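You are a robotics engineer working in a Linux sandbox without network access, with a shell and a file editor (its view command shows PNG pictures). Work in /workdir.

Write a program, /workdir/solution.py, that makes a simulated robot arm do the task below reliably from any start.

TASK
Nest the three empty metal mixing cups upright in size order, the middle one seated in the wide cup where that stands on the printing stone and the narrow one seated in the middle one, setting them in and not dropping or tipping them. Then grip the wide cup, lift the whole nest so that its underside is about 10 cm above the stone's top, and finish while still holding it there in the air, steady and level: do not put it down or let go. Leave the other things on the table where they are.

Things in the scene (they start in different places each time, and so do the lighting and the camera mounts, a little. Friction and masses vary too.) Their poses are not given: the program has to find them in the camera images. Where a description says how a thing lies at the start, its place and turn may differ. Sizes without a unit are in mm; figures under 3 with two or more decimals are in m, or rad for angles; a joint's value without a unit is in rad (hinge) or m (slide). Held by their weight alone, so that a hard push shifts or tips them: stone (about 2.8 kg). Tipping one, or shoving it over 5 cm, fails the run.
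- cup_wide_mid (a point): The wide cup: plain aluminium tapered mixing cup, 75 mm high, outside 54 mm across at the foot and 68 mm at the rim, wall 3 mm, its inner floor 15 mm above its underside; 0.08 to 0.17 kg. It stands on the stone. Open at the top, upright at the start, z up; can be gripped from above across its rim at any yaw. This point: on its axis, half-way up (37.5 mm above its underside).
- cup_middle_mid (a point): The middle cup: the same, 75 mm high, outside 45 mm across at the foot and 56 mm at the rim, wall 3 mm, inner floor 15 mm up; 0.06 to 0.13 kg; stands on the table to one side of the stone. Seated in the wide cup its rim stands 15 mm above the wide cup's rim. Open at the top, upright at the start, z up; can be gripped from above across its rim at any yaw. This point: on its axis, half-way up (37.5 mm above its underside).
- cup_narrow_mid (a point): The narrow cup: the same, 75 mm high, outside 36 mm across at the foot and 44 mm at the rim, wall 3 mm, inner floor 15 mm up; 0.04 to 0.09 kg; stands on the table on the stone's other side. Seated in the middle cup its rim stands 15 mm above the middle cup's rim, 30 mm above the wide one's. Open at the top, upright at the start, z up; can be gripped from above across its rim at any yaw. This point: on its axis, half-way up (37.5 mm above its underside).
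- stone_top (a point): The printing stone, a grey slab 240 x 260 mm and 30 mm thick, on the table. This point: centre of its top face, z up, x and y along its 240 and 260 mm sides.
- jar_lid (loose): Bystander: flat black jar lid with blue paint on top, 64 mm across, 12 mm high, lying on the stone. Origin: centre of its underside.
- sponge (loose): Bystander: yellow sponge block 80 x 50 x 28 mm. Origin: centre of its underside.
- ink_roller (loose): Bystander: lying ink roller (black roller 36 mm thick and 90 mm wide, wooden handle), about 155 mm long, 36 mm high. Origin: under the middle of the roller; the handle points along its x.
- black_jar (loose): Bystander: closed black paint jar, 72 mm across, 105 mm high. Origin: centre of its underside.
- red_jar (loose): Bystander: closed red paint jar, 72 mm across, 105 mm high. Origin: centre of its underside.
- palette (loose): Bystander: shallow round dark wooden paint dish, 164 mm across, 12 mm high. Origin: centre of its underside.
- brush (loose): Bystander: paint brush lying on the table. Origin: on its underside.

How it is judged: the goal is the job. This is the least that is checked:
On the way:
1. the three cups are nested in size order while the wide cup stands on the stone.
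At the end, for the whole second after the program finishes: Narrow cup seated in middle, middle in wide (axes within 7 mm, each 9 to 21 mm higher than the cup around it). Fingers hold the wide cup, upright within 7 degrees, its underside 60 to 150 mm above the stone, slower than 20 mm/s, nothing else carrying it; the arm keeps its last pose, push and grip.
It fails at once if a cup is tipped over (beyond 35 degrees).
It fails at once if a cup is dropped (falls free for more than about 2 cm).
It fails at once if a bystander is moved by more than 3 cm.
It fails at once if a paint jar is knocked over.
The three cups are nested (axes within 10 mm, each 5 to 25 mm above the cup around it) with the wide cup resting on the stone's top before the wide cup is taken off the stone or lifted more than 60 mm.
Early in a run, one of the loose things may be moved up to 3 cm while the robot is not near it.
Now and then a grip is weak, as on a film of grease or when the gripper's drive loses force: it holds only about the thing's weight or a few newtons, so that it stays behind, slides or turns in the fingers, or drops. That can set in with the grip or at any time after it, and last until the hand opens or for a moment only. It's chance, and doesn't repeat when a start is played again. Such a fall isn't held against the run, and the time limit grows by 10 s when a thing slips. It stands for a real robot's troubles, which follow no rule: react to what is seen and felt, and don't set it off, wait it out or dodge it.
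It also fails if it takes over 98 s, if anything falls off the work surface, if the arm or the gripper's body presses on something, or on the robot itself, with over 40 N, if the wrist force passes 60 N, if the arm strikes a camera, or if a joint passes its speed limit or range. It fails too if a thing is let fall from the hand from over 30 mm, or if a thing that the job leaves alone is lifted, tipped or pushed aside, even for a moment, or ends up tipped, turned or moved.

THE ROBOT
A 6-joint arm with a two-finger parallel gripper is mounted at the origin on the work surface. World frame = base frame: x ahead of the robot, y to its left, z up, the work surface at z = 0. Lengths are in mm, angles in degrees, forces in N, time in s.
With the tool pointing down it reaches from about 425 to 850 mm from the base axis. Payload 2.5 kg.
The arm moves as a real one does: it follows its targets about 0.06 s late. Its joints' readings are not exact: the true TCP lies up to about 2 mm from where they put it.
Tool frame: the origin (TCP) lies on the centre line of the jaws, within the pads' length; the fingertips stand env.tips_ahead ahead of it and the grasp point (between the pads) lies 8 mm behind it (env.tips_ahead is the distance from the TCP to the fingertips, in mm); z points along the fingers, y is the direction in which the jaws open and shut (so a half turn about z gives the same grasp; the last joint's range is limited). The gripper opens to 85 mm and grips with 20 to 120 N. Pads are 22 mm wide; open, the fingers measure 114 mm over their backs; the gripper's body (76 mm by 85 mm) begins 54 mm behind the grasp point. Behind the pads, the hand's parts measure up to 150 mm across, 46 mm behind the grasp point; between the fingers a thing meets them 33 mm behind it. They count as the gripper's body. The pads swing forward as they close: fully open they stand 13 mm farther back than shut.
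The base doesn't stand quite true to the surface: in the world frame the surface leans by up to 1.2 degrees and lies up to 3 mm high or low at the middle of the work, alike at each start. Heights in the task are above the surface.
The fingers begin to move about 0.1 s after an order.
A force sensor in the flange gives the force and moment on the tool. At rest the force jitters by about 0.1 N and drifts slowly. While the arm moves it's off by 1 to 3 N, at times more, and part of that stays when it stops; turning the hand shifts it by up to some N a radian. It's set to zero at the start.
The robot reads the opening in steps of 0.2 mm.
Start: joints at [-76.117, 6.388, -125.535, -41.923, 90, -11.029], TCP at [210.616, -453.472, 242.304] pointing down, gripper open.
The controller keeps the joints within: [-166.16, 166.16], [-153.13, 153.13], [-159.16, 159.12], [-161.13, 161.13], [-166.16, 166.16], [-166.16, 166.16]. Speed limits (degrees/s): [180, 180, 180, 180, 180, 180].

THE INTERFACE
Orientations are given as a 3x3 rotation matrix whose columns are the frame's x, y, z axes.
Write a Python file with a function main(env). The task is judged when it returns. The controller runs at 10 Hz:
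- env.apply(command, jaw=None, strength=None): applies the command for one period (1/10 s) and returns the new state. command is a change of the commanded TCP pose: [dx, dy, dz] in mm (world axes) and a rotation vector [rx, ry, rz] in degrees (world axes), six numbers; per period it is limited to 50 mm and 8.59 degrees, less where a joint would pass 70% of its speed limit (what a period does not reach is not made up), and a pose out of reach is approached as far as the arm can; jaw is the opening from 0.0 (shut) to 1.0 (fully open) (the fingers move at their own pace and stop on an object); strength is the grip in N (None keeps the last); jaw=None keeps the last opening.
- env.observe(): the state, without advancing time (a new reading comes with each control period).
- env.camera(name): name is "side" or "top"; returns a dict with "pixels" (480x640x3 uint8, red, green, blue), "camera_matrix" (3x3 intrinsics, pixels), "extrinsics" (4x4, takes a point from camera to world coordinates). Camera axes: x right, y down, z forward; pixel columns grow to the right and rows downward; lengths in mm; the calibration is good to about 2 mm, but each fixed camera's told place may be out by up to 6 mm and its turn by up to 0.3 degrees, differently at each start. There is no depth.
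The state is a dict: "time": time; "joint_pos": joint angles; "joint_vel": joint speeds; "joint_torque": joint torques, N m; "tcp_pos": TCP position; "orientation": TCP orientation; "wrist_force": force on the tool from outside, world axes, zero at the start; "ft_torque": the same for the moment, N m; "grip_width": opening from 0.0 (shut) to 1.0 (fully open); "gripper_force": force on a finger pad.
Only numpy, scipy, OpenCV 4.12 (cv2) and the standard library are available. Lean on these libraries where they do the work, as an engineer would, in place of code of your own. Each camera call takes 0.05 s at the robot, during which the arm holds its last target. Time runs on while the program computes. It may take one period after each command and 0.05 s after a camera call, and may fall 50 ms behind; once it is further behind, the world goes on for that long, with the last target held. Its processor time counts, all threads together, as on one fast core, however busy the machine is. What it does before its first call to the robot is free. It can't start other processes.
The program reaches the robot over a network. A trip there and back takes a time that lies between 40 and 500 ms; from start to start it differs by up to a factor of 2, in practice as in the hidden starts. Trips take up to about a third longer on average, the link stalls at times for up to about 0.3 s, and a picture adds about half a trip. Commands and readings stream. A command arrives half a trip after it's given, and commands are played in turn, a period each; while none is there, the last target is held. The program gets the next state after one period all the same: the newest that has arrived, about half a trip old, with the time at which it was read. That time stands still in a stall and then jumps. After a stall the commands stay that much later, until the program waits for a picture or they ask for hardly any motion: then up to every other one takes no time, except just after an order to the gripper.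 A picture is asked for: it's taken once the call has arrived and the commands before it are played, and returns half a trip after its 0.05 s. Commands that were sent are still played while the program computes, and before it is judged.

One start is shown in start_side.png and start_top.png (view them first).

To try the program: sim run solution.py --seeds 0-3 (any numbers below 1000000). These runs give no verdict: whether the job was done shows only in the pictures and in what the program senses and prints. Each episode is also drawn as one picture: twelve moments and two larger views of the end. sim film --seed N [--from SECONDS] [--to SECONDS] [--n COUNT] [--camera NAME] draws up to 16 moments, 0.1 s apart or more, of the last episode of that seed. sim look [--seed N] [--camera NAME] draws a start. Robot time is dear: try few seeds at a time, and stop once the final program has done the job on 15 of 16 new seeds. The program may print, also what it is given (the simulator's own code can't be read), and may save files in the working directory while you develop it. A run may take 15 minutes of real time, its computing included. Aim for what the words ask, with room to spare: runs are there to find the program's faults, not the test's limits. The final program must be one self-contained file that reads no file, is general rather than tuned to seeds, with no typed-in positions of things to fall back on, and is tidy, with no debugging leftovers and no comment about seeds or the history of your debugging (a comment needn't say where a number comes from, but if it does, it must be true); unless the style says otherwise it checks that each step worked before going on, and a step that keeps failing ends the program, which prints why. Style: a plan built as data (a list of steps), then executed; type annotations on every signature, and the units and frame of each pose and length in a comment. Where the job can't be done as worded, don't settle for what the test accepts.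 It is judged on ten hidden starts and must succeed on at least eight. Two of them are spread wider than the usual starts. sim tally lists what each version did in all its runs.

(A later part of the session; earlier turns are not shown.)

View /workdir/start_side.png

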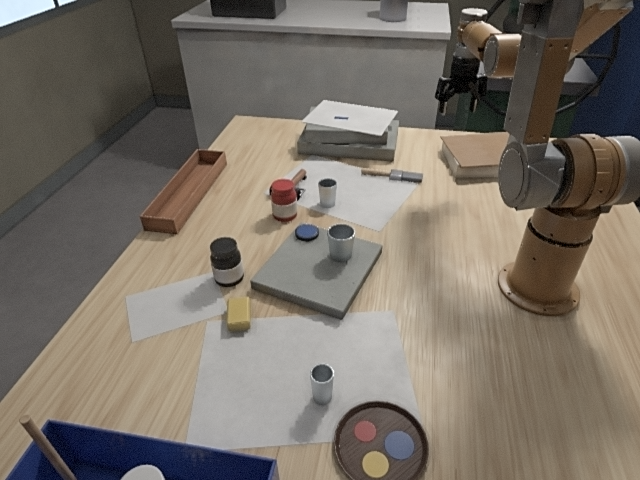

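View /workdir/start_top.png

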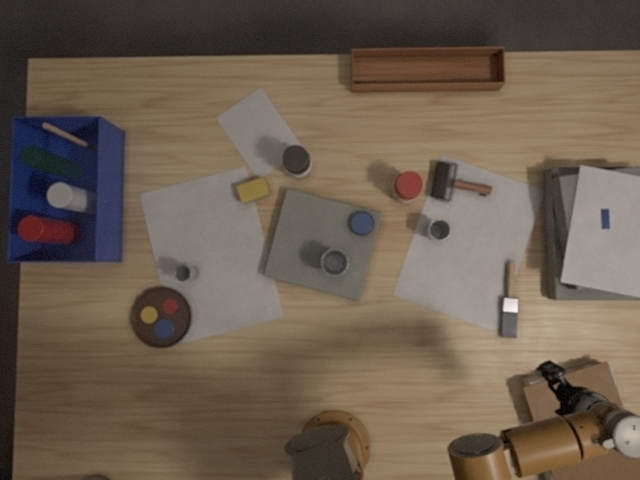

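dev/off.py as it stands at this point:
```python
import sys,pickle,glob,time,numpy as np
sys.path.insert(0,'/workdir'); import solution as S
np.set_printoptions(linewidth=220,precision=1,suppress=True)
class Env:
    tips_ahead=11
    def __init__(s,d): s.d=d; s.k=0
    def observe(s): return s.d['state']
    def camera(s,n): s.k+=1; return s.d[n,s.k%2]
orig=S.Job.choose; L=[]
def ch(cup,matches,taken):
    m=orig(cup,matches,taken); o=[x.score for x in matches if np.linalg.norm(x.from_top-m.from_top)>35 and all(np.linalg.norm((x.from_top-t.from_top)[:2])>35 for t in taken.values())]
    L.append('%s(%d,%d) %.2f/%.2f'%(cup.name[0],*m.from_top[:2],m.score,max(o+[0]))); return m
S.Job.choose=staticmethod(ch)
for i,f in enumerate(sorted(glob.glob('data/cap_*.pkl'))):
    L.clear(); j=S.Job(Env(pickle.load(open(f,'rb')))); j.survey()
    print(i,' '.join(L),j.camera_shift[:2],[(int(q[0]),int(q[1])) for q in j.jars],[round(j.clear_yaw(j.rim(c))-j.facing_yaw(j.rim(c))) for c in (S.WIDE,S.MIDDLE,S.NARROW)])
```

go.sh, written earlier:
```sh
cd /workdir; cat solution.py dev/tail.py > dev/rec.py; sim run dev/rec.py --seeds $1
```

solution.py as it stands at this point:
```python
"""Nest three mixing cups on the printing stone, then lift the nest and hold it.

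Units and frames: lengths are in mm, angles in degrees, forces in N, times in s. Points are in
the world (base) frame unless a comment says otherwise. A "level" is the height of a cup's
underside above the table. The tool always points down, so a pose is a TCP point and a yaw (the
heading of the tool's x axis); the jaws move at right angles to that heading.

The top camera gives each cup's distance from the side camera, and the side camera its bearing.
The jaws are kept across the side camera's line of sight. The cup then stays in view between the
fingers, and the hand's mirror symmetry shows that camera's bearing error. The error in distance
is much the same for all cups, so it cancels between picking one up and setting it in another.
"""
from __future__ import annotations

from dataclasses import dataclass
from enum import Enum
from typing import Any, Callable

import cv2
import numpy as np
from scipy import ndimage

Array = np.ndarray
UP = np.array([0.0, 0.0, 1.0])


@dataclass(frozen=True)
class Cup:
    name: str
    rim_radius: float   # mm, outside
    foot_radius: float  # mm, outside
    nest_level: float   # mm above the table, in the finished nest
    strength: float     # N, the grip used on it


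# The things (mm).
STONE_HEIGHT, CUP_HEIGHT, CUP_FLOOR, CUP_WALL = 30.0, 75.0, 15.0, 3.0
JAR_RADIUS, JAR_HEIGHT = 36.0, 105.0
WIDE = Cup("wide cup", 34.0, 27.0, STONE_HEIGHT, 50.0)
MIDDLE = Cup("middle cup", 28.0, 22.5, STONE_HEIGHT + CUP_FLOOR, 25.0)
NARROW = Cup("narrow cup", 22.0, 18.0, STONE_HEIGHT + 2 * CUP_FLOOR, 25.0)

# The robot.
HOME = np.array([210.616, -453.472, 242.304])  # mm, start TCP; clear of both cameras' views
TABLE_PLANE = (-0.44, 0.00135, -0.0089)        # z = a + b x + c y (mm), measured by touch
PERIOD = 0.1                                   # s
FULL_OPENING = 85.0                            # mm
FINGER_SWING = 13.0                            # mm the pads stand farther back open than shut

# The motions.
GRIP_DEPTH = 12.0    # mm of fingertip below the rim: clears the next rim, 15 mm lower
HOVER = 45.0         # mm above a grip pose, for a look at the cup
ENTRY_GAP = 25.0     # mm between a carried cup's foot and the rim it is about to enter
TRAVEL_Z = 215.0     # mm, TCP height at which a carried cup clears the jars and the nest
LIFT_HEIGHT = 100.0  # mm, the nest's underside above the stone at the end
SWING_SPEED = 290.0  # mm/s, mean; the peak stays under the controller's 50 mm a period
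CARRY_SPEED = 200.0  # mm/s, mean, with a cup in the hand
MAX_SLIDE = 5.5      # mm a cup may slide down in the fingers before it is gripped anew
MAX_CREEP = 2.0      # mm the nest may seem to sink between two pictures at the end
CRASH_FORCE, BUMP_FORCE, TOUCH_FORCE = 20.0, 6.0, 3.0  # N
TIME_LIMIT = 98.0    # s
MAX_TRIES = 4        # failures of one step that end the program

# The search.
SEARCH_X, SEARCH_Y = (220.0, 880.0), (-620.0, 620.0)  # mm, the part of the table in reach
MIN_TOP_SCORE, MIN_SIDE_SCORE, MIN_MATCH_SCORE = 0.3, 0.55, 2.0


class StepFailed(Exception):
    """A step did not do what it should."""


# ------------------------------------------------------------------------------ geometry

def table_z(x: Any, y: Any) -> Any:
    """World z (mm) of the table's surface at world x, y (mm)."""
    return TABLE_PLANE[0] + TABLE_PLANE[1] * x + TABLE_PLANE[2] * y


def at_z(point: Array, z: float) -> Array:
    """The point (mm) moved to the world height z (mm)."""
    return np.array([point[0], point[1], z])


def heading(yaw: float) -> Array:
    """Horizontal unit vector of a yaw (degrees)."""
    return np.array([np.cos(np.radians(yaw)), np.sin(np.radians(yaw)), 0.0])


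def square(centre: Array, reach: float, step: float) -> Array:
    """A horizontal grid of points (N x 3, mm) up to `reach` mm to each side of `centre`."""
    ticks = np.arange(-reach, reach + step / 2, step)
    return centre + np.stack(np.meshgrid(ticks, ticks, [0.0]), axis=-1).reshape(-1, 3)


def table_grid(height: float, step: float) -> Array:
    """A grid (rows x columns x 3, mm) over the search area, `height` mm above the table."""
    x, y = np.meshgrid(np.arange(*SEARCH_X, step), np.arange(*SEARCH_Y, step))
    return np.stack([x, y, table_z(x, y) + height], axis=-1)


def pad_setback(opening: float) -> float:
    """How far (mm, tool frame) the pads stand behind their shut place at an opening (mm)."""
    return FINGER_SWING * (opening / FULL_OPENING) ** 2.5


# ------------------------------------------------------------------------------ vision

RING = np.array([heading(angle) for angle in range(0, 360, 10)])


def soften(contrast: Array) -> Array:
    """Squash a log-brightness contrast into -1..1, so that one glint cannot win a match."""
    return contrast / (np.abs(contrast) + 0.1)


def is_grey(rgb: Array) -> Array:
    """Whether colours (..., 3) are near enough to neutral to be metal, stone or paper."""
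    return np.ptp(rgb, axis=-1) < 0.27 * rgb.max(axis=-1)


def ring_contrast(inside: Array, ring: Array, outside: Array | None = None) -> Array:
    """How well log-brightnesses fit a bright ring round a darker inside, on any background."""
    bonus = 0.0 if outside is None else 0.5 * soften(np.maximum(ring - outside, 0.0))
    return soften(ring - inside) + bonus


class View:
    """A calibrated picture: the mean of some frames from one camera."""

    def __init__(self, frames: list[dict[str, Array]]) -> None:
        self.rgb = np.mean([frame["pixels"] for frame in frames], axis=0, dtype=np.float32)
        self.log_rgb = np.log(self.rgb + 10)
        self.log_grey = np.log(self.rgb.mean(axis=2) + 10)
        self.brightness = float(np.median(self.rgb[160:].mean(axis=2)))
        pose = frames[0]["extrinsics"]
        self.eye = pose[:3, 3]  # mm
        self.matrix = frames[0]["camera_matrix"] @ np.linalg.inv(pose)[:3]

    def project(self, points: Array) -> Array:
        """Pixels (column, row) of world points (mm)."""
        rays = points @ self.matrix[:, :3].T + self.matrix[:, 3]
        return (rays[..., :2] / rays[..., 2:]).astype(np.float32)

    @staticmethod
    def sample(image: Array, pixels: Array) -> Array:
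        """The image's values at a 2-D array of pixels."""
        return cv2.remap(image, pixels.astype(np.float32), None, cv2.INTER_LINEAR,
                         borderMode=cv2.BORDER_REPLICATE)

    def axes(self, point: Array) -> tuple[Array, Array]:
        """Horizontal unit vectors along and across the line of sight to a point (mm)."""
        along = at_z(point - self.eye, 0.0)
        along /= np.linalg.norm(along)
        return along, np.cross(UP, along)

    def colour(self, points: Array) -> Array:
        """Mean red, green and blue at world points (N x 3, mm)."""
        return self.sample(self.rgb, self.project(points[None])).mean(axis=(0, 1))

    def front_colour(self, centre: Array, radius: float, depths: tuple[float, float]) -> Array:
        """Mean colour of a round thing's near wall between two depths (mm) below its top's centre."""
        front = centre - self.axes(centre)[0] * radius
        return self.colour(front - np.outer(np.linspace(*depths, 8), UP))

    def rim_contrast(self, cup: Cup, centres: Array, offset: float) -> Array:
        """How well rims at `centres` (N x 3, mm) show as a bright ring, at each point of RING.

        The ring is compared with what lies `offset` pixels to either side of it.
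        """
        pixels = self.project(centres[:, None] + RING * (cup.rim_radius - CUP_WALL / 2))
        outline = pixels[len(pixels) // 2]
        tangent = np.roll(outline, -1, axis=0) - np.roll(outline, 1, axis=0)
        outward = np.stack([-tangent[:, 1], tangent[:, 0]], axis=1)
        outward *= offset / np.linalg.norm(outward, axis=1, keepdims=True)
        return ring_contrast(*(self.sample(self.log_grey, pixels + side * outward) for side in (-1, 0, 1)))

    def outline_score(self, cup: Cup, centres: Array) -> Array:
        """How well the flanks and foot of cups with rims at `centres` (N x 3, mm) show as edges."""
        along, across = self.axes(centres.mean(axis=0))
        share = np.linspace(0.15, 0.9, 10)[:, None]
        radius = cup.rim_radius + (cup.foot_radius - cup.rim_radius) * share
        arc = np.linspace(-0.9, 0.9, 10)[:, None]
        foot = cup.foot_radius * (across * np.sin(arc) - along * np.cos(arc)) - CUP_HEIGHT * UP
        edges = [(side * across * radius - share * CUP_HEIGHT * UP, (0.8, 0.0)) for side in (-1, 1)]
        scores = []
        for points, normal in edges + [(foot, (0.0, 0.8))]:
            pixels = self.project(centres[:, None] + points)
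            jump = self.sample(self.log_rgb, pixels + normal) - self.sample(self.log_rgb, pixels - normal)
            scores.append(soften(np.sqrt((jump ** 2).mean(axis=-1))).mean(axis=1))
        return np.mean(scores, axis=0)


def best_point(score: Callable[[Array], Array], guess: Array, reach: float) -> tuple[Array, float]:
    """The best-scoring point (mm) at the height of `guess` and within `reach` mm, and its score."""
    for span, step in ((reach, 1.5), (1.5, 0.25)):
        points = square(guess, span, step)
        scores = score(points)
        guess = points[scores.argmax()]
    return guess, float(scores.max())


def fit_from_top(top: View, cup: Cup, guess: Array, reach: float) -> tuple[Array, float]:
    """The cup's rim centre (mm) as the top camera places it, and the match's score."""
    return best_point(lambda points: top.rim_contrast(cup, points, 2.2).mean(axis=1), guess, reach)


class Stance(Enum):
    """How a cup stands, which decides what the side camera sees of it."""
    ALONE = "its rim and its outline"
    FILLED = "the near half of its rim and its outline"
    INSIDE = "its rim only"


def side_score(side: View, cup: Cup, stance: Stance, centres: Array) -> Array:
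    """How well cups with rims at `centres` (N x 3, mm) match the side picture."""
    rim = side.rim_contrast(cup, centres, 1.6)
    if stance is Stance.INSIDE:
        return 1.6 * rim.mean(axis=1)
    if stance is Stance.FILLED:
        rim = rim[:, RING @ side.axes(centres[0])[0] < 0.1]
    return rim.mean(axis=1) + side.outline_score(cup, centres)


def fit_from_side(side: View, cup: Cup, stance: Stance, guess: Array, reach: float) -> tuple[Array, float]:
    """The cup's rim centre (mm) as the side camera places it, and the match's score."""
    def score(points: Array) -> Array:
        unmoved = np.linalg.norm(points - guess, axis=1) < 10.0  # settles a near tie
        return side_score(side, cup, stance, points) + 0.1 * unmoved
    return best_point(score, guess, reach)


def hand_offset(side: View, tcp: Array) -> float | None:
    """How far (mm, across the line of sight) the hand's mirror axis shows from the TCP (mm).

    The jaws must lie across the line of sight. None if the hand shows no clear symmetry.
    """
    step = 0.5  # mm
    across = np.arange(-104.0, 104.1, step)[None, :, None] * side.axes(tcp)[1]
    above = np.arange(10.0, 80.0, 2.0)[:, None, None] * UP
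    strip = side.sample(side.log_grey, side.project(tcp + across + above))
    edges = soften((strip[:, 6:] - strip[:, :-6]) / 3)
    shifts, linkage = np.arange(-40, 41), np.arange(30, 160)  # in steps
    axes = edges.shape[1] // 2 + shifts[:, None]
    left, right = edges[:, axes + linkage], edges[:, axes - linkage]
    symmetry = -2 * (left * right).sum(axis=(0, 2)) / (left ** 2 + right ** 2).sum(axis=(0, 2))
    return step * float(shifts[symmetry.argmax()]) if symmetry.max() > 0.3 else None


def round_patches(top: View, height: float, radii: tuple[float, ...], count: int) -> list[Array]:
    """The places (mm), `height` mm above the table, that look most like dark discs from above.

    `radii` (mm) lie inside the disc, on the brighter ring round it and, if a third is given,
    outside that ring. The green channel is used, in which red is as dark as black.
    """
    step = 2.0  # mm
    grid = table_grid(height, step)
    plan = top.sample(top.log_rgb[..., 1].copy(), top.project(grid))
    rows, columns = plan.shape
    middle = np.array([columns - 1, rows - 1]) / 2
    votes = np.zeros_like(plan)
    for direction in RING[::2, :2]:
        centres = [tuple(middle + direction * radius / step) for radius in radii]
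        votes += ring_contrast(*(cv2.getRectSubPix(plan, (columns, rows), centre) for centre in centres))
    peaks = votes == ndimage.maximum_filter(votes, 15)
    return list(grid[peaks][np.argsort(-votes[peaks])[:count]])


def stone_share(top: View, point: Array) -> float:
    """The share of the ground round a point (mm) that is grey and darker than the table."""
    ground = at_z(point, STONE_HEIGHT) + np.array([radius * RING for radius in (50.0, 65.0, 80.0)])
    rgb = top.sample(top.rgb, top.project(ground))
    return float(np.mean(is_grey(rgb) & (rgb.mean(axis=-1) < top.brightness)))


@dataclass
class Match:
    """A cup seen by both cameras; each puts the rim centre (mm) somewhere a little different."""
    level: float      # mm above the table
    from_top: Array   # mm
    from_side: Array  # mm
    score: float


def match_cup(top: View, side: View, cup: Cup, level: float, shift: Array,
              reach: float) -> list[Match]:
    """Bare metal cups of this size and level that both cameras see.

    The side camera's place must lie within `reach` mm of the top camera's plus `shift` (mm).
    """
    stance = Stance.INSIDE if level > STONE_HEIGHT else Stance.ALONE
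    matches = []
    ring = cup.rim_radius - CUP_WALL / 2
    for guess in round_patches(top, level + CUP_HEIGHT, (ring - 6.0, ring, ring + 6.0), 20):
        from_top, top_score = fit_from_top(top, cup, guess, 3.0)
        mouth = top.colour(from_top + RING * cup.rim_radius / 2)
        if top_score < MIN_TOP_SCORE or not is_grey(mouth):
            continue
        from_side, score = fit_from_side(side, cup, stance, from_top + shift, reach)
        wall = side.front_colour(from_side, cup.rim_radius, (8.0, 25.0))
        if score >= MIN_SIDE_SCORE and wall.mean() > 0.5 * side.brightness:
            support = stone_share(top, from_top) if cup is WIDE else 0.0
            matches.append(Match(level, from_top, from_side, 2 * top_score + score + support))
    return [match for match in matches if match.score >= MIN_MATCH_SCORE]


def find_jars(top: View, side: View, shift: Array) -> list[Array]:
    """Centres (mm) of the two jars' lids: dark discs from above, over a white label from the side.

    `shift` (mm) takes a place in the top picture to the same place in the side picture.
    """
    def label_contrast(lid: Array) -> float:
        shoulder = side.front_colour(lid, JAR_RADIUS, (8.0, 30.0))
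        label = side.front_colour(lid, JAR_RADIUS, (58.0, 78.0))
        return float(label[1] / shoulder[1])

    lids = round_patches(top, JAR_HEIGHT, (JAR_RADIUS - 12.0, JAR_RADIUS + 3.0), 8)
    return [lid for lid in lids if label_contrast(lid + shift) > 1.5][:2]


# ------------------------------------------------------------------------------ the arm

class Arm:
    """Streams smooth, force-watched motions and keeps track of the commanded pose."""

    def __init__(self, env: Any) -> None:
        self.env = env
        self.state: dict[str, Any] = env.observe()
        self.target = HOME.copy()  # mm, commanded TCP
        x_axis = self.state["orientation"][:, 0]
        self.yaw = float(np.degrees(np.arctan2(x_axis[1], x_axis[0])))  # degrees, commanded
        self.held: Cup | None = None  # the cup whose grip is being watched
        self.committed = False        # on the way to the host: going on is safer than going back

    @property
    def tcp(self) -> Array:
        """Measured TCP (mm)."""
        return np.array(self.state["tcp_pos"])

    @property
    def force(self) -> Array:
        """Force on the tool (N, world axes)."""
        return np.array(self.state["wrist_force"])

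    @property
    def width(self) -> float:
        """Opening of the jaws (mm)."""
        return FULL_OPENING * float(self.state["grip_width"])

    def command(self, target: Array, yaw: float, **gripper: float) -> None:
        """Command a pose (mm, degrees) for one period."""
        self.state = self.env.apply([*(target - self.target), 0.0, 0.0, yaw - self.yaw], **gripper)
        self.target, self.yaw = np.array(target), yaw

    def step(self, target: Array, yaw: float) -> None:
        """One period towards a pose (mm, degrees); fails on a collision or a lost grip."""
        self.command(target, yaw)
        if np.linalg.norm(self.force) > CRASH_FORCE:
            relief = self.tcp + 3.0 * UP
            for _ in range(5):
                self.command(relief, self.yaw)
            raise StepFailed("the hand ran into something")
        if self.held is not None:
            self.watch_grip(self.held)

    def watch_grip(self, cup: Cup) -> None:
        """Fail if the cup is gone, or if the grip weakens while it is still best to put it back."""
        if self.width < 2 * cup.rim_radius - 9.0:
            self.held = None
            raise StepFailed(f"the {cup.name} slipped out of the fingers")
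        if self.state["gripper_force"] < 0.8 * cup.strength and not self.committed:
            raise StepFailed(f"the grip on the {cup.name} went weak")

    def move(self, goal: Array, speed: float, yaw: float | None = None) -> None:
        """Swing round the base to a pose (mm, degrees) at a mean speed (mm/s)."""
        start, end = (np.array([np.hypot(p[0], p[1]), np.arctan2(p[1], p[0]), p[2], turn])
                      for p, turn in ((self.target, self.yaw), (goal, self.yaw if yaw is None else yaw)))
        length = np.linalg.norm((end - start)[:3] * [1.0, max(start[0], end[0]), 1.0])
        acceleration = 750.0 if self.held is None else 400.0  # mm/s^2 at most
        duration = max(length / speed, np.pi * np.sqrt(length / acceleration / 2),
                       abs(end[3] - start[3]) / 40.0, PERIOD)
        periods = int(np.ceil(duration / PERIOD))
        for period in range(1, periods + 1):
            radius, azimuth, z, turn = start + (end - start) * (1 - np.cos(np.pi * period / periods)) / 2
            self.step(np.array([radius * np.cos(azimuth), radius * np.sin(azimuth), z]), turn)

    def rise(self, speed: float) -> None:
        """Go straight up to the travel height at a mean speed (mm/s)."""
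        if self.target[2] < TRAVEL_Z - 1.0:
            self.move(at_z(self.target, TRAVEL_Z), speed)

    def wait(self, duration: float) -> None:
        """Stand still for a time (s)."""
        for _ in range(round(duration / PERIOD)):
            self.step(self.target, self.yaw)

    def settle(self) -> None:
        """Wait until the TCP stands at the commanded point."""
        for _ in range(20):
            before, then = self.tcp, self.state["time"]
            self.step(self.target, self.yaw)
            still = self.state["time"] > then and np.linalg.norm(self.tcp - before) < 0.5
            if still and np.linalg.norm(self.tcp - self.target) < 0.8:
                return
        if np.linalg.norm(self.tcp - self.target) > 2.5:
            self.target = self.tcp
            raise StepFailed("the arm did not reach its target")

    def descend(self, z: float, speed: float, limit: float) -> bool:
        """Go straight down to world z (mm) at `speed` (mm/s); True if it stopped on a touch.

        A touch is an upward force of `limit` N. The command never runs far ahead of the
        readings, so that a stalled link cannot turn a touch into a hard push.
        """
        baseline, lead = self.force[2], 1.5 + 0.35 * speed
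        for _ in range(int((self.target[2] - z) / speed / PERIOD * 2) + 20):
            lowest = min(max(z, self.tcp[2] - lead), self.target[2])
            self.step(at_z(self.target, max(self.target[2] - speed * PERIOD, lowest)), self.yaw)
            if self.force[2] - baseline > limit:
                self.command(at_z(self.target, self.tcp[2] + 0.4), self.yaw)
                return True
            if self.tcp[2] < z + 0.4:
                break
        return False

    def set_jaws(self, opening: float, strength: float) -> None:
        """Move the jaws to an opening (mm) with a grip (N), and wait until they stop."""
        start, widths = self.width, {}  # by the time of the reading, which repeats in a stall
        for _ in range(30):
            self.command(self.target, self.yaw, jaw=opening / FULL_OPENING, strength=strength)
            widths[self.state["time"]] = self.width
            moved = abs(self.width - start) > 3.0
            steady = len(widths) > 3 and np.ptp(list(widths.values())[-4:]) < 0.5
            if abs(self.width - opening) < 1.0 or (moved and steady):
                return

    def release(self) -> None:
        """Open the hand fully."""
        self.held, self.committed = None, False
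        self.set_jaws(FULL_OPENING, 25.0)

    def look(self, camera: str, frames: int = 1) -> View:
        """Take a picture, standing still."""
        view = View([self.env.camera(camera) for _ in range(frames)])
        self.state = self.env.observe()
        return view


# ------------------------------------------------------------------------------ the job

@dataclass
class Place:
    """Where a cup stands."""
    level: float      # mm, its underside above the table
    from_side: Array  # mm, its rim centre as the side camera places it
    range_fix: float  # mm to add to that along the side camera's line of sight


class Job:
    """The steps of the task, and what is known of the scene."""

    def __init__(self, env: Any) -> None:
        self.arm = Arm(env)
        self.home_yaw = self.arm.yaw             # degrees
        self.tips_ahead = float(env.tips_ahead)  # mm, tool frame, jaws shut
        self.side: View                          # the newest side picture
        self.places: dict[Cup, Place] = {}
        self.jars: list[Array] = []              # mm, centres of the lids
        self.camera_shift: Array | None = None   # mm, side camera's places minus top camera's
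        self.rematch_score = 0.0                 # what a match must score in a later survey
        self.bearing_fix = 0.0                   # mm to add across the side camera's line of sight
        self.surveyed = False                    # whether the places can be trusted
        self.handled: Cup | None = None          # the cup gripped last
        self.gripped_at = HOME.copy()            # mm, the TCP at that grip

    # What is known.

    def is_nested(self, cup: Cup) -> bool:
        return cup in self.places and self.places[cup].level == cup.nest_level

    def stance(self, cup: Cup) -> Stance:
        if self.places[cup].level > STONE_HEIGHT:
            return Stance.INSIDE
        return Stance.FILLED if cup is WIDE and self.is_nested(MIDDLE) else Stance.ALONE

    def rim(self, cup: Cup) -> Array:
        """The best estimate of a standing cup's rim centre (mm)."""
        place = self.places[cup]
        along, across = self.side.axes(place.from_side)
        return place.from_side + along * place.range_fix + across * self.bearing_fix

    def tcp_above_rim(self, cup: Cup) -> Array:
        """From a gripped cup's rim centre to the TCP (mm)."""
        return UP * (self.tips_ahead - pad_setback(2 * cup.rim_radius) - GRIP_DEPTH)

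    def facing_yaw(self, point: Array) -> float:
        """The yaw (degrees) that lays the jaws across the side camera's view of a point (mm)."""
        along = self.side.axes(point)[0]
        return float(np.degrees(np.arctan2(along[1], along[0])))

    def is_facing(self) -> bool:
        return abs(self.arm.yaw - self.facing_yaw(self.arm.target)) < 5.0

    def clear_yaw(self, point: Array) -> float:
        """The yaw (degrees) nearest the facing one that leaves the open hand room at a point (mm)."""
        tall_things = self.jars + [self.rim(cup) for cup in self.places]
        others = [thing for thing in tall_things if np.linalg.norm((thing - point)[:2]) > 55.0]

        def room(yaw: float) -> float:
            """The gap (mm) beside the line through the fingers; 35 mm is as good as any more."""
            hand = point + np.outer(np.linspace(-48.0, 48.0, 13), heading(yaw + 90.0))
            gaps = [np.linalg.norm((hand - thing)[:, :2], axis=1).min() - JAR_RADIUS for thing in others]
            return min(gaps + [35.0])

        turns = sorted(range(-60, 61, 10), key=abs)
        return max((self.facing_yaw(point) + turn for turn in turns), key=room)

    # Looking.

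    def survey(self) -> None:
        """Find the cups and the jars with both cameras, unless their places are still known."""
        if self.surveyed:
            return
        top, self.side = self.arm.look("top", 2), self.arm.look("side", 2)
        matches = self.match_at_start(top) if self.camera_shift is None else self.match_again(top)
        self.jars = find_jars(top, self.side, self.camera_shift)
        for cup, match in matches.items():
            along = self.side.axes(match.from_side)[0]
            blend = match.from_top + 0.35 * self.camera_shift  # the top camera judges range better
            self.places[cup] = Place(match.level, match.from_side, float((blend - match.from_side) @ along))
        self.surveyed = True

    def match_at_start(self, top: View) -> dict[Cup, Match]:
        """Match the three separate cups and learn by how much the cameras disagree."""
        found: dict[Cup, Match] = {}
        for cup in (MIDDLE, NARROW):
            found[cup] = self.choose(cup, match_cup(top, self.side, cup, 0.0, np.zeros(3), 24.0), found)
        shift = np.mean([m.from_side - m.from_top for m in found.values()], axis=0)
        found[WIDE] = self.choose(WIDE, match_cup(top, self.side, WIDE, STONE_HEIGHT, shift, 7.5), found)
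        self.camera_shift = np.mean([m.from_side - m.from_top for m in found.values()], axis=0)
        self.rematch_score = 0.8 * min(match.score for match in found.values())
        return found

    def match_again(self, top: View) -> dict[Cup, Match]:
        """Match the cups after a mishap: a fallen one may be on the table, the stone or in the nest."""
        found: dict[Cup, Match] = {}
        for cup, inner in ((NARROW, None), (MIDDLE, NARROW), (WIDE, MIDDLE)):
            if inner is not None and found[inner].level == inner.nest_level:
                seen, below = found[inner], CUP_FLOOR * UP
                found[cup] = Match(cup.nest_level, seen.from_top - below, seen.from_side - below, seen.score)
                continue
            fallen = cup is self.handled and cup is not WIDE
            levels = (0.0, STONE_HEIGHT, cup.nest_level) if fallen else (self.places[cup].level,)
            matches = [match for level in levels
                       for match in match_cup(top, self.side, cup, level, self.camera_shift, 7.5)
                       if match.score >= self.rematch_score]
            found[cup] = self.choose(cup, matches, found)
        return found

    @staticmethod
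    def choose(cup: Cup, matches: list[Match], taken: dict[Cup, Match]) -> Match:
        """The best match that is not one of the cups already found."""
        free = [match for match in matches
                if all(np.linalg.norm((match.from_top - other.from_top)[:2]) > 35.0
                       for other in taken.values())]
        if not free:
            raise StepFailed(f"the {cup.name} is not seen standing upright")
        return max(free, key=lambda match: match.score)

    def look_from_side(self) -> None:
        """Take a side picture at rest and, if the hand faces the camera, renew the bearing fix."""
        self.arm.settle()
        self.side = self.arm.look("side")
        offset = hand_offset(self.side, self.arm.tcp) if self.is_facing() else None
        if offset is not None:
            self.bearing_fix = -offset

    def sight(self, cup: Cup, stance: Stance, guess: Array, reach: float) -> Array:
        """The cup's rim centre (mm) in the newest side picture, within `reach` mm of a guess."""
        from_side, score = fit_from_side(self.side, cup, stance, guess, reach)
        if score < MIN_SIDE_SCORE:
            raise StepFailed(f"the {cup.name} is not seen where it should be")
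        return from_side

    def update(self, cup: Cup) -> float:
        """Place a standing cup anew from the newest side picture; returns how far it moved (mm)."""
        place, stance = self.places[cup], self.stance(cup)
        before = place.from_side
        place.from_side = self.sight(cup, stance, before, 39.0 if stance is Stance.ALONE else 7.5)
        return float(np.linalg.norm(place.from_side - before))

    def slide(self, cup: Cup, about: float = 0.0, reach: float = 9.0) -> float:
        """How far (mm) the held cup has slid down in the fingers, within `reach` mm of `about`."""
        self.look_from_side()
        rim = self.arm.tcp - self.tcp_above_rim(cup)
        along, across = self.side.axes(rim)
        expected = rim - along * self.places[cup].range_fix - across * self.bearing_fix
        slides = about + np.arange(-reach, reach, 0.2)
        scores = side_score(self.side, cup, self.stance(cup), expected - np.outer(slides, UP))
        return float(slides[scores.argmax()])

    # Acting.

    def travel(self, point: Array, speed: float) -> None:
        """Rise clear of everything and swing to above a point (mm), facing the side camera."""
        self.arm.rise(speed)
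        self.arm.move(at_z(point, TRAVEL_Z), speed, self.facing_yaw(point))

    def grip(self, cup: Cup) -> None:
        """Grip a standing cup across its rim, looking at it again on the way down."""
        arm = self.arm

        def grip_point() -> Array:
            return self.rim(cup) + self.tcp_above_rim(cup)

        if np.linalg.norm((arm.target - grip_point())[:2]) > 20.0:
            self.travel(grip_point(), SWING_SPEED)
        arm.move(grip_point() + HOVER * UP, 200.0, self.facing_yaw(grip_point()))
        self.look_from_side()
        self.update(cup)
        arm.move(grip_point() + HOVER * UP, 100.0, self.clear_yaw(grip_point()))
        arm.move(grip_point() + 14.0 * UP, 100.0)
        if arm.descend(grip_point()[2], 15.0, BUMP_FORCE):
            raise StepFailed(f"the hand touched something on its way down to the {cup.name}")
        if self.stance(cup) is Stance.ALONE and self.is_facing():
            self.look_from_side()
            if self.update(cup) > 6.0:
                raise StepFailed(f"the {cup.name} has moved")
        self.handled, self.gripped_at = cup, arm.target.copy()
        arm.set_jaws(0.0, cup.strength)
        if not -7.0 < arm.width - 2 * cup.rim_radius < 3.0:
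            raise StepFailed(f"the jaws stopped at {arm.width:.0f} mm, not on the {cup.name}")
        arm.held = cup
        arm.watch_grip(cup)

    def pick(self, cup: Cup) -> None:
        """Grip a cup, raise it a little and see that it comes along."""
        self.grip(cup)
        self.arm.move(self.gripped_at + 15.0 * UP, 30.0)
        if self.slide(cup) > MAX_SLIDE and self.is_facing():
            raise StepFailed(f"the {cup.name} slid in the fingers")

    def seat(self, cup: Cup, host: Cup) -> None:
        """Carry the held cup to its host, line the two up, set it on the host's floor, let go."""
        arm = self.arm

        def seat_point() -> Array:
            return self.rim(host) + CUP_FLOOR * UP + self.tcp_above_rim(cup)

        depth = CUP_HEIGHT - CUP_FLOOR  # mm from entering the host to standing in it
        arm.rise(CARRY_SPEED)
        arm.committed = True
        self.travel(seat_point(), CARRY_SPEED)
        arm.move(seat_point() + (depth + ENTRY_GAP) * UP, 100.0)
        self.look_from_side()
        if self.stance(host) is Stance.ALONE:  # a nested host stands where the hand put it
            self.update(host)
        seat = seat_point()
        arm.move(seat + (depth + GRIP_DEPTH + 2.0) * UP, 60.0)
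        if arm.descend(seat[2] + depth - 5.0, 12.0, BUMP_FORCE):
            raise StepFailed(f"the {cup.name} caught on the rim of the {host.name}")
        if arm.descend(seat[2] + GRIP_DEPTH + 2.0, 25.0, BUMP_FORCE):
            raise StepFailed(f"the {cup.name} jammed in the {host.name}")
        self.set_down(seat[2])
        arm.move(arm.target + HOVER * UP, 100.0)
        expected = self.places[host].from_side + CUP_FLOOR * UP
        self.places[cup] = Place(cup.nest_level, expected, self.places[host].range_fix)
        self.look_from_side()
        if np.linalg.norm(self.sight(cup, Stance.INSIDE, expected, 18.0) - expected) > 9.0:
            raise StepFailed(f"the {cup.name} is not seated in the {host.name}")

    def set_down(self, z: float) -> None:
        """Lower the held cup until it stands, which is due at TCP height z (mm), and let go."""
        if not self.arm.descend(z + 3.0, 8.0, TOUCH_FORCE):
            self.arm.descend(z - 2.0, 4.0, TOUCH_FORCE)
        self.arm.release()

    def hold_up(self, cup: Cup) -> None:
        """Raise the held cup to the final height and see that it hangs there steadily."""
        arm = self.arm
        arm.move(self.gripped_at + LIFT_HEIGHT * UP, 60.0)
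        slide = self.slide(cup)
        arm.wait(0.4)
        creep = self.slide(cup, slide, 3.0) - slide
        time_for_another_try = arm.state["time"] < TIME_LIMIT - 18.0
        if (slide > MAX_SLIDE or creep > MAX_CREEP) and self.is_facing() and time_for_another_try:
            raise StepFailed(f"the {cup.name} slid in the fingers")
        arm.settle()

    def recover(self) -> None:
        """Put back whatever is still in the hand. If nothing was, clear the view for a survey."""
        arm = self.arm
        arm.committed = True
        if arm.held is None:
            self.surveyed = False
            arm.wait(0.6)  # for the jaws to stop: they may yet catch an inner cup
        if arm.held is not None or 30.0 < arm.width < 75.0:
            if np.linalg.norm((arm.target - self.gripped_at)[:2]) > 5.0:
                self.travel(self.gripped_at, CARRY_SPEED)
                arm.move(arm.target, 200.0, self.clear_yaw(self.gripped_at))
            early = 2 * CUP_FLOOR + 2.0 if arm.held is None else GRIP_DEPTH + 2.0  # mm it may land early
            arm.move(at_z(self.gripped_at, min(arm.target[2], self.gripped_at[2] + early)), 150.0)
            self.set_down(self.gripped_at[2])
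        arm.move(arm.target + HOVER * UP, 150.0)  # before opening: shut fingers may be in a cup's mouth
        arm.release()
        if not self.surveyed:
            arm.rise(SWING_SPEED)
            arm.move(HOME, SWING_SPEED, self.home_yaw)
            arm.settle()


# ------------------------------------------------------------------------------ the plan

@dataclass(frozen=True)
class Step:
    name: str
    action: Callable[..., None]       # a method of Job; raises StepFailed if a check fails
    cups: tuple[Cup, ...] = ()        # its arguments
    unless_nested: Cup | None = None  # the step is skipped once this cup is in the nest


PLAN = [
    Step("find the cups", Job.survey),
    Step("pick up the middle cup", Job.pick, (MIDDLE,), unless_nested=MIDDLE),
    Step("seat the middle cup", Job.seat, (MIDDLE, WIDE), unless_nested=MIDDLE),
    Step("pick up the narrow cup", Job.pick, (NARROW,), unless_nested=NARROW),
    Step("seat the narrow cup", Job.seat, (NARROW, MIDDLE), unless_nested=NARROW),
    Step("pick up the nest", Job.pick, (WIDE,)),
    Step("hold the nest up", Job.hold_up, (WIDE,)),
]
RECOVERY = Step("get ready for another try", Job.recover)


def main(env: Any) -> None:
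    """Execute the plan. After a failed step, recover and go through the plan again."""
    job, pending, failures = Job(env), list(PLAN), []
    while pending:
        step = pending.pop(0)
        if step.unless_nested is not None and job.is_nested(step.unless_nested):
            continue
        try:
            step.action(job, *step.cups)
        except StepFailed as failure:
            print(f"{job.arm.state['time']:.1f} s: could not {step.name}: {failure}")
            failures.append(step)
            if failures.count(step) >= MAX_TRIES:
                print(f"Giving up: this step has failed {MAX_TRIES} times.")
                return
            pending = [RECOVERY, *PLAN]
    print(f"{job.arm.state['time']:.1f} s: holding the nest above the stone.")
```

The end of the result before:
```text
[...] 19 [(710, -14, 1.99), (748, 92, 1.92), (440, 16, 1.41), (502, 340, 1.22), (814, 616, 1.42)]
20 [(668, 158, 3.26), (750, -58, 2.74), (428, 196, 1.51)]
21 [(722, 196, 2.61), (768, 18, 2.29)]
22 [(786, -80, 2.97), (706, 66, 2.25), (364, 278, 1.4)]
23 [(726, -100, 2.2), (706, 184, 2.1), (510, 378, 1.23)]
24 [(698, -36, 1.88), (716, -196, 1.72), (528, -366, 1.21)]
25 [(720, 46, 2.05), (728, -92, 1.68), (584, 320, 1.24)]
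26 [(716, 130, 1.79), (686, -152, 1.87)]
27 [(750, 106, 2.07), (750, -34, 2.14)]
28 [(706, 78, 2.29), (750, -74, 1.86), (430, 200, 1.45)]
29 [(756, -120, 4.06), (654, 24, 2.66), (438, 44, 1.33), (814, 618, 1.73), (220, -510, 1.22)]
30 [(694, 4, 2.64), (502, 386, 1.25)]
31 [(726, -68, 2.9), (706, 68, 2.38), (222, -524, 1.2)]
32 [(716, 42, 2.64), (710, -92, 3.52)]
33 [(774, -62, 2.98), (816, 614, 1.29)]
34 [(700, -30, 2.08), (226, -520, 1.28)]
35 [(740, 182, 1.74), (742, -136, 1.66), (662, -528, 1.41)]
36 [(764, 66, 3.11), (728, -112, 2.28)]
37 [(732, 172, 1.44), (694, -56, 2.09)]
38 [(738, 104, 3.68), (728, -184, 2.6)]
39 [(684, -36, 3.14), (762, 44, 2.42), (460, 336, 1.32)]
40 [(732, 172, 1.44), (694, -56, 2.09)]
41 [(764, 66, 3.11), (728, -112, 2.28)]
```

```bash
cd /workdir; cat > dev/j3.py <<'E'
import sys,pickle,glob,numpy as np,cv2
sys.path.insert(0,'/workdir'); import solution as S
fs=sorted(glob.glob('data/cap_*.pkl')); A=[]
for i in (16,30,33,34,37):
    d=pickle.load(open(fs[i],'rb')); t=S.View([d['top',0]]); im=d['top',0]['pixels'].copy()
    for l in S.round_patches(t,105,(24,39),8): cv2.circle(im,tuple(map(int,t.project(l))),16,(0,255,0),1)
    A.append(np.vstack([im[80:300,160:500],d['side',0]['pixels'][130:350,120:460]]))
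cv2.imwrite('pics/j.png',np.hstack(A)[...,::-1])
E
python3 dev/j3.py
```

View /workdir/pics/j.png

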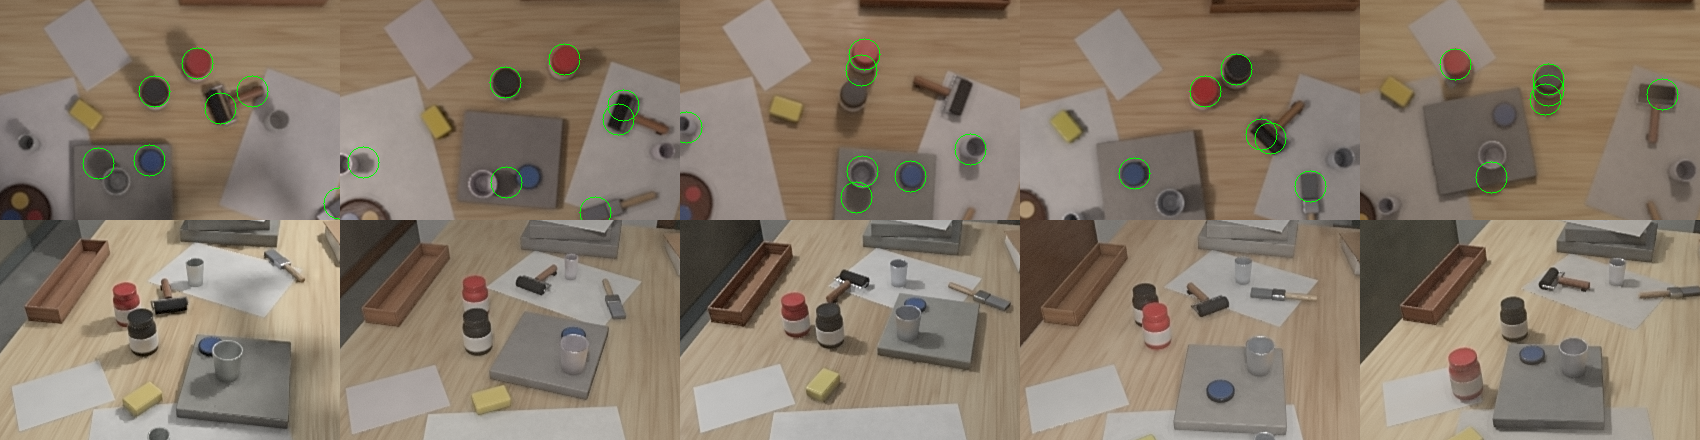

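```bash
cd /workdir; python3 - <<'E'
s=open('solution.py').read()
def cut(a,b,new):
    global s
    i=s.index(a); j=s.index(b,i); s=s[:i]+new+s[j:]
cut("def find_jars","# ------------------------------------------------------------------------------ the arm",'''def find_jars(top: View, side: View, shift: Array) -> list[Array]:
    """Centres (mm) of the two jars' lids: dark discs from above that are dark from the side too.

    `shift` (mm) takes a place in the top picture to the same place in the side picture.
    """
    jars: list[Array] = []
    for lid in round_patches(top, JAR_HEIGHT, (JAR_RADIUS - 12.0, JAR_RADIUS + 3.0), 12):
        shoulder = side.front_colour(lid + shift, JAR_RADIUS, (8.0, 30.0))[1]
        label = side.front_colour(lid + shift, JAR_RADIUS, (58.0, 78.0))[1]  # white, unless hidden
        dark = shoulder < max(0.5 * side.brightness, 0.7 * label)
        if dark and all(np.linalg.norm(lid - jar) > 60.0 for jar in jars):
            jars.append(lid)
    return jars[:2]


''')
open('solution.py','w').write(s)
E
python3 dev/off.py | sed 's/.*\] \[(/[(/' | cat -n | tr -s ' \t' ' ' | paste - - ; sh dev/go.sh 100-107
```

```text
 1 [(674, 122), (724, -176)] [0, 0, 0]	 2 [(678, -148), (720, -60)] [0, 0, 0]
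 3 [(746, 126), (788, -24)] [0, 0, 0]	 4 [(694, 114), (774, 36)] [0, 0, 0]
 5 [(726, -100), (706, 184)] [0, 0, 0]	 6 [(722, 196), (768, 20)] [0, 0, 0]
 7 [(668, 158), (750, -58)] [0, 0, 0]	 8 [(786, -80), (706, 66)] [0, 0, 0]
 9 [(698, -36), (716, -196)] [0, 0, 0]	 10 [(716, 130), (686, -152)] [0, 0, 0]
 11 [(750, 106), (750, -34)] [0, 0, 0]	 12 [(720, 46), (728, -92)] [0, 0, 0]
 13 [(754, 78), (670, -128)] [0, 0, 0]	 14 [(752, -2), (730, -124)] [0, 0, 0]
 15 [(770, -90), (766, 34)] [0, 0, 0]	 16 [(784, -2), (724, -84)] [0, 0, 0]
 17 [(680, 14), (752, -94)] [0, 0, 0]	 18 [(748, -162), (754, 36)] [0, 0, 0]
 19 [(748, 28), (682, -170)] [0, 0, 0]	 20 [(710, -14), (748, 92)] [0, 0, 0]
 21 [(668, 158), (750, -58)] [0, 0, 0]	 22 [(722, 196), (768, 18)] [0, 0, 0]
 23 [(786, -80), (706, 66)] [0, 0, 0]	 24 [(726, -100), (706, 184)] [0, 0, 0]
 25 [(698, -36), (716, -196)] [0, 0, 0]	 26 [(720, 46), (728, -92)] [0, 0, 0]
 27 [(716, 130), (686, -152)] [0, 0, 0]	 28 [(750, 106), (750, -34)] [0, 0, 0]
 29 [(706, 78), (750, -74)] [0, 0, 0]	 30 [(756, -120), (654, 24)] [0, 0, 0]
 31 [(694, 4), (508, 542)] [0, 0, 0]	 32 [(726, -68), (706, 68)] [0, 0, 0]
 33 [(716, 42), (710, -92)] [0, 0, 0]	 34 [(774, -62), (816, 614)] [0, 0, 0]
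 35 [(700, -30), (572, 618)] [0, 0, 0]	 36 [(740, 182), (742, -136)] [0, 0, 0]
 37 [(764, 66), (728, -112)] [0, 0, 0]	 38 [(732, 172), (694, -56)] [0, 0, 0]
 39 [(738, 104), (728, -184)] [0, 0, 0]	 40 [(684, -36), (762, 44)] [0, 0, 0]
 41 [(732, 172), (694, -56)] [0, 0, 0]	 42 [(764, 66), (728, -112)] [0, 0, 0]
seed 100: ran (54.71 s, 0.29 s of it while the program computed)
  peaks (forces smoothed over 0.04 s; joint_speed as a share of its limit): {'wrist_N': 7.82, 'joint_speed': 0.27}
  printed:
    53.3 s: holding the nest above the stone.
    rec 226257772710 
     b-1.0 m[-0.1,-0.2|1.62] . b-0.5 m[-0.1,-0.2|1.52] jaw53.7@9s b-0.5 SLIDE0.8 b-2.0 w[-0.0,-0.2|1.36] . . . touch(+2.4) jaw84.1@22s 
     b-2.0 m[-2.6,-0.3|1.79] b-4.0 n[-10.5,-18.5|1.35] . b-3.5 n[-1.0,-0.4|1.46] jaw41.7@30s b-3.5 SLIDE1.8 b-2.0 . . . touch(+2.1) jaw85.0@44s 
     b-1.5 n[0.5,0.2|1.87] b-1.5 w[-0.4,-0.7|1.47] . jaw63.8@49s b-1.5 SLIDE1.8 b-2.0 SLIDE2.0 b-2.0 SLIDE2.2
seed 101: ran (54.67 s, 0.24 s of it while the program computed)
  peaks (forces smoothed over 0.04 s; joint_speed as a share of its limit): {'wrist_N': 8.25, 'joint_speed': 0.35}
  printed:
    53.3 s: holding the nest above the stone.
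    rec 226474377867 
     b0.5 m[16.9,-23.6|1.67] . b-0.0 m[-0.5,-0.0|1.87] jaw53.9@9s b0.5 SLIDE0.6 b0.5 w[-0.7,0.1|1.41] . . . touch(+2.2) jaw84.5@22s 
     b0.5 m[-2.9,-0.9|1.72] b-0.5 n[-0.7,0.1|1.71] . b-1.0 n[0.0,0.0|1.63] jaw41.9@31s b-1.0 SLIDE-0.0 b0.5 . . . touch(+2.0) jaw85.0@44s 
     b0.5 n[2.2,-0.5|1.66] b0.5 w[-2.0,-0.2|1.53] . jaw65.2@49s b0.5 SLIDE3.6 b1.0 SLIDE3.4 b0.5 SLIDE3.6
seed 102: ran (55.58 s, 0.28 s of it while the program computed)
  peaks (forces smoothed over 0.04 s; joint_speed as a share of its limit): {'wrist_N': 7.75, 'joint_speed': 0.24}
  printed:
    54.2 s: holding the nest above the stone.
    rec 226258249260 
     b1.0 m[0.5,-21.9|1.78] . b1.0 m[0.0,0.0|1.88] jaw54.3@10s b0.5 SLIDE-0.2 b0.5 w[-1.1,0.6|1.57] . . . touch(+2.2) jaw84.8@24s 
     b0.5 m[-0.2,0.1|2.01] b-0.5 n[0.0,0.0|1.60] . b-0.5 n[0.3,0.2|1.62] jaw42.4@32s b-0.5 SLIDE-1.0 b0.5 . . . touch(+2.1) jaw84.8@45s 
     b0.5 n[1.3,0.1|2.02] b0.5 w[-0.6,-0.3|1.64] . jaw63.8@50s b0.5 SLIDE0.8 b0.5 SLIDE0.8 b0.5 SLIDE0.8
seed 103: ran (51.96 s, 0.29 s of it while the program computed)
  peaks (forces smoothed over 0.04 s; joint_speed as a share of its limit): {'wrist_N': 10.89, 'joint_speed': 0.33}
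  printed:
    50.6 s: holding the nest above the stone.
    rec 226399108532 
     b3.0 m[0.2,-0.3|1.33] . b3.0 m[-0.5,-0.2|1.26] jaw52.7@7s b3.0 SLIDE-2.8 b2.5 w[1.4,-0.6|1.07] . . . touch(+2.2) jaw85.0@20s 
     b2.5 m[1.5,-2.4|1.24] b4.0 n[-16.6,19.8|1.35] . b4.0 n[0.2,-0.1|1.50] jaw42.4@29s b3.5 SLIDE-0.6 b2.5 . . . touch(+2.0) jaw85.0@42s 
     b2.5 n[-0.6,-0.4|1.48] b2.5 w[1.3,-0.8|1.43] . jaw65.0@47s b2.5 SLIDE1.8 b2.0 SLIDE3.6 b2.0 SLIDE3.0
seed 104: ran (52.28 s, 0.28 s of it while the program computed)
  peaks (forces smoothed over 0.04 s; joint_speed as a share of its limit): {'wrist_N': 8.52, 'joint_speed': 0.33}
  printed:
    50.9 s: holding the nest above the stone.
    rec 290104776885 
     b4.0 m[0.0,0.0|1.76] . b4.5 m[-0.5,0.0|1.69] jaw54.5@7s b4.5 SLIDE1.4 b4.0 w[-1.7,0.2|1.49] . . . touch(+2.4) jaw84.8@20s 
     b4.5 m[1.4,-1.1|1.89] b4.5 n[17.9,-12.5|1.68] . b4.5 n[-0.2,0.3|1.78] jaw41.5@29s b4.5 SLIDE0.2 b4.0 . . . touch(+1.9) jaw85.0@42s 
     b4.5 n[-0.6,-0.7|1.82] b4.5 w[-0.2,0.5|1.63] . jaw63.8@47s b5.0 SLIDE1.6 b4.5 SLIDE0.6 b4.5 SLIDE1.2
seed 105: ran (61.93 s, 0.28 s of it while the program computed)
  peaks (forces smoothed over 0.04 s; joint_speed as a share of its limit): {'wrist_N': 10.69, 'joint_speed': 0.26}
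  printed:
    8.9 s: could not seat the middle cup: the grip on the middle cup went weak
    60.5 s: holding the nest above the stone.
    rec 291293409744 
     b4.0 m[0.7,-0.2|1.61] . b4.0 m[0.6,0.4|1.61] jaw53.5@8s b4.0 SLIDE-0.2 . . jaw85.0@13s 
     jaw85.0@14s b4.0 m[1.2,-0.5|1.60] . b4.0 m[0.3,0.2|1.63] jaw52.9@17s b4.0 SLIDE-0.4 b3.0 w[-0.7,-1.2|1.27] . . . touch(+2.3) jaw85.0@32s 
     b3.5 m[1.5,0.0|1.63] b3.5 n[15.2,-6.8|1.54] . b4.0 n[-0.2,0.0|1.61] jaw42.6@40s b4.0 SLIDE-0.4 b3.5 . . . touch(+2.1) jaw85.0@52s 
     b3.5 n[-1.8,0.0|1.63] b3.5 w[0.2,-0.5|1.56] . jaw63.6@57s b4.0 SLIDE-0.8 b3.5 SLIDE0.6 b3.5 SLIDE1.8
seed 106: ran (49.75 s, 0.3 s of it while the program computed)
  peaks (forces smoothed over 0.04 s; joint_speed as a share of its limit): {'wrist_N': 7.3, 'joint_speed': 0.29}
  printed:
    48.4 s: holding the nest above the stone.
    rec 292987709653 
     b1.5 m[1.0,-0.1|1.40] . b1.5 m[-1.0,0.1|1.36] jaw54.7@7s b1.5 SLIDE-1.2 b1.5 w[-0.5,-0.2|1.21] . . . touch(+2.2) jaw84.8@19s 
     b1.5 m[-2.5,-1.4|1.35] b1.5 n[24.7,-0.4|1.39] . b1.5 n[-0.3,-0.2|1.53] jaw41.9@27s b1.5 SLIDE2.4 b1.5 . . . touch(+2.3) jaw85.0@39s 
     b1.5 n[-3.3,-2.0|1.47] b1.5 w[-0.8,-0.4|1.34] . jaw64.2@45s b1.5 SLIDE2.2 b1.5 SLIDE1.6 b1.5 SLIDE1.8
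seed 107: ran (53.43 s, 0.28 s of it while the program computed)
  peaks (forces smoothed over 0.04 s; joint_speed as a share of its limit): {'wrist_N': 8.55, 'joint_speed': 0.3}
  printed:
    52.0 s: holding the nest above the stone.
    rec 301449084679 
     b2.0 m[19.9,0.1|1.02] . b2.0 m[-0.5,-0.2|0.99] jaw53.5@9s b1.5 SLIDE0.2 b1.0 w[-2.4,1.5|0.89] . . . touch(+2.1) jaw85.0@21s 
     b1.0 m[0.0,-2.5|1.00] b-1.5 n[2.1,0.5|1.42] . b-1.5 n[0.3,0.5|1.42] jaw41.5@30s b-1.5 SLIDE0.6 b1.0 . . . touch(+1.9) jaw85.0@44s 
     b1.0 n[0.8,-2.6|1.33] b1.0 w[-0.9,0.8|1.18] . jaw65.0@49s b1.0 SLIDE-0.0 b1.0 SLIDE2.2 b1.0 SLIDE2.2
seed 100 drawn, picture: /workdir/pics/film_53_100.png
seed 101 drawn, picture: /workdir/pics/film_53_101.png
seed 102 drawn, picture: /workdir/pics/film_53_102.png
seed 103 drawn, picture: /workdir/pics/film_53_103.png
seed 104 drawn, picture: /workdir/pics/film_53_104.png
seed 105 drawn, picture: /workdir/pics/film_53_105.png
seed 106 drawn, picture: /workdir/pics/film_53_106.png
seed 107 drawn, picture: /workdir/pics/film_53_107.png
8 run
```

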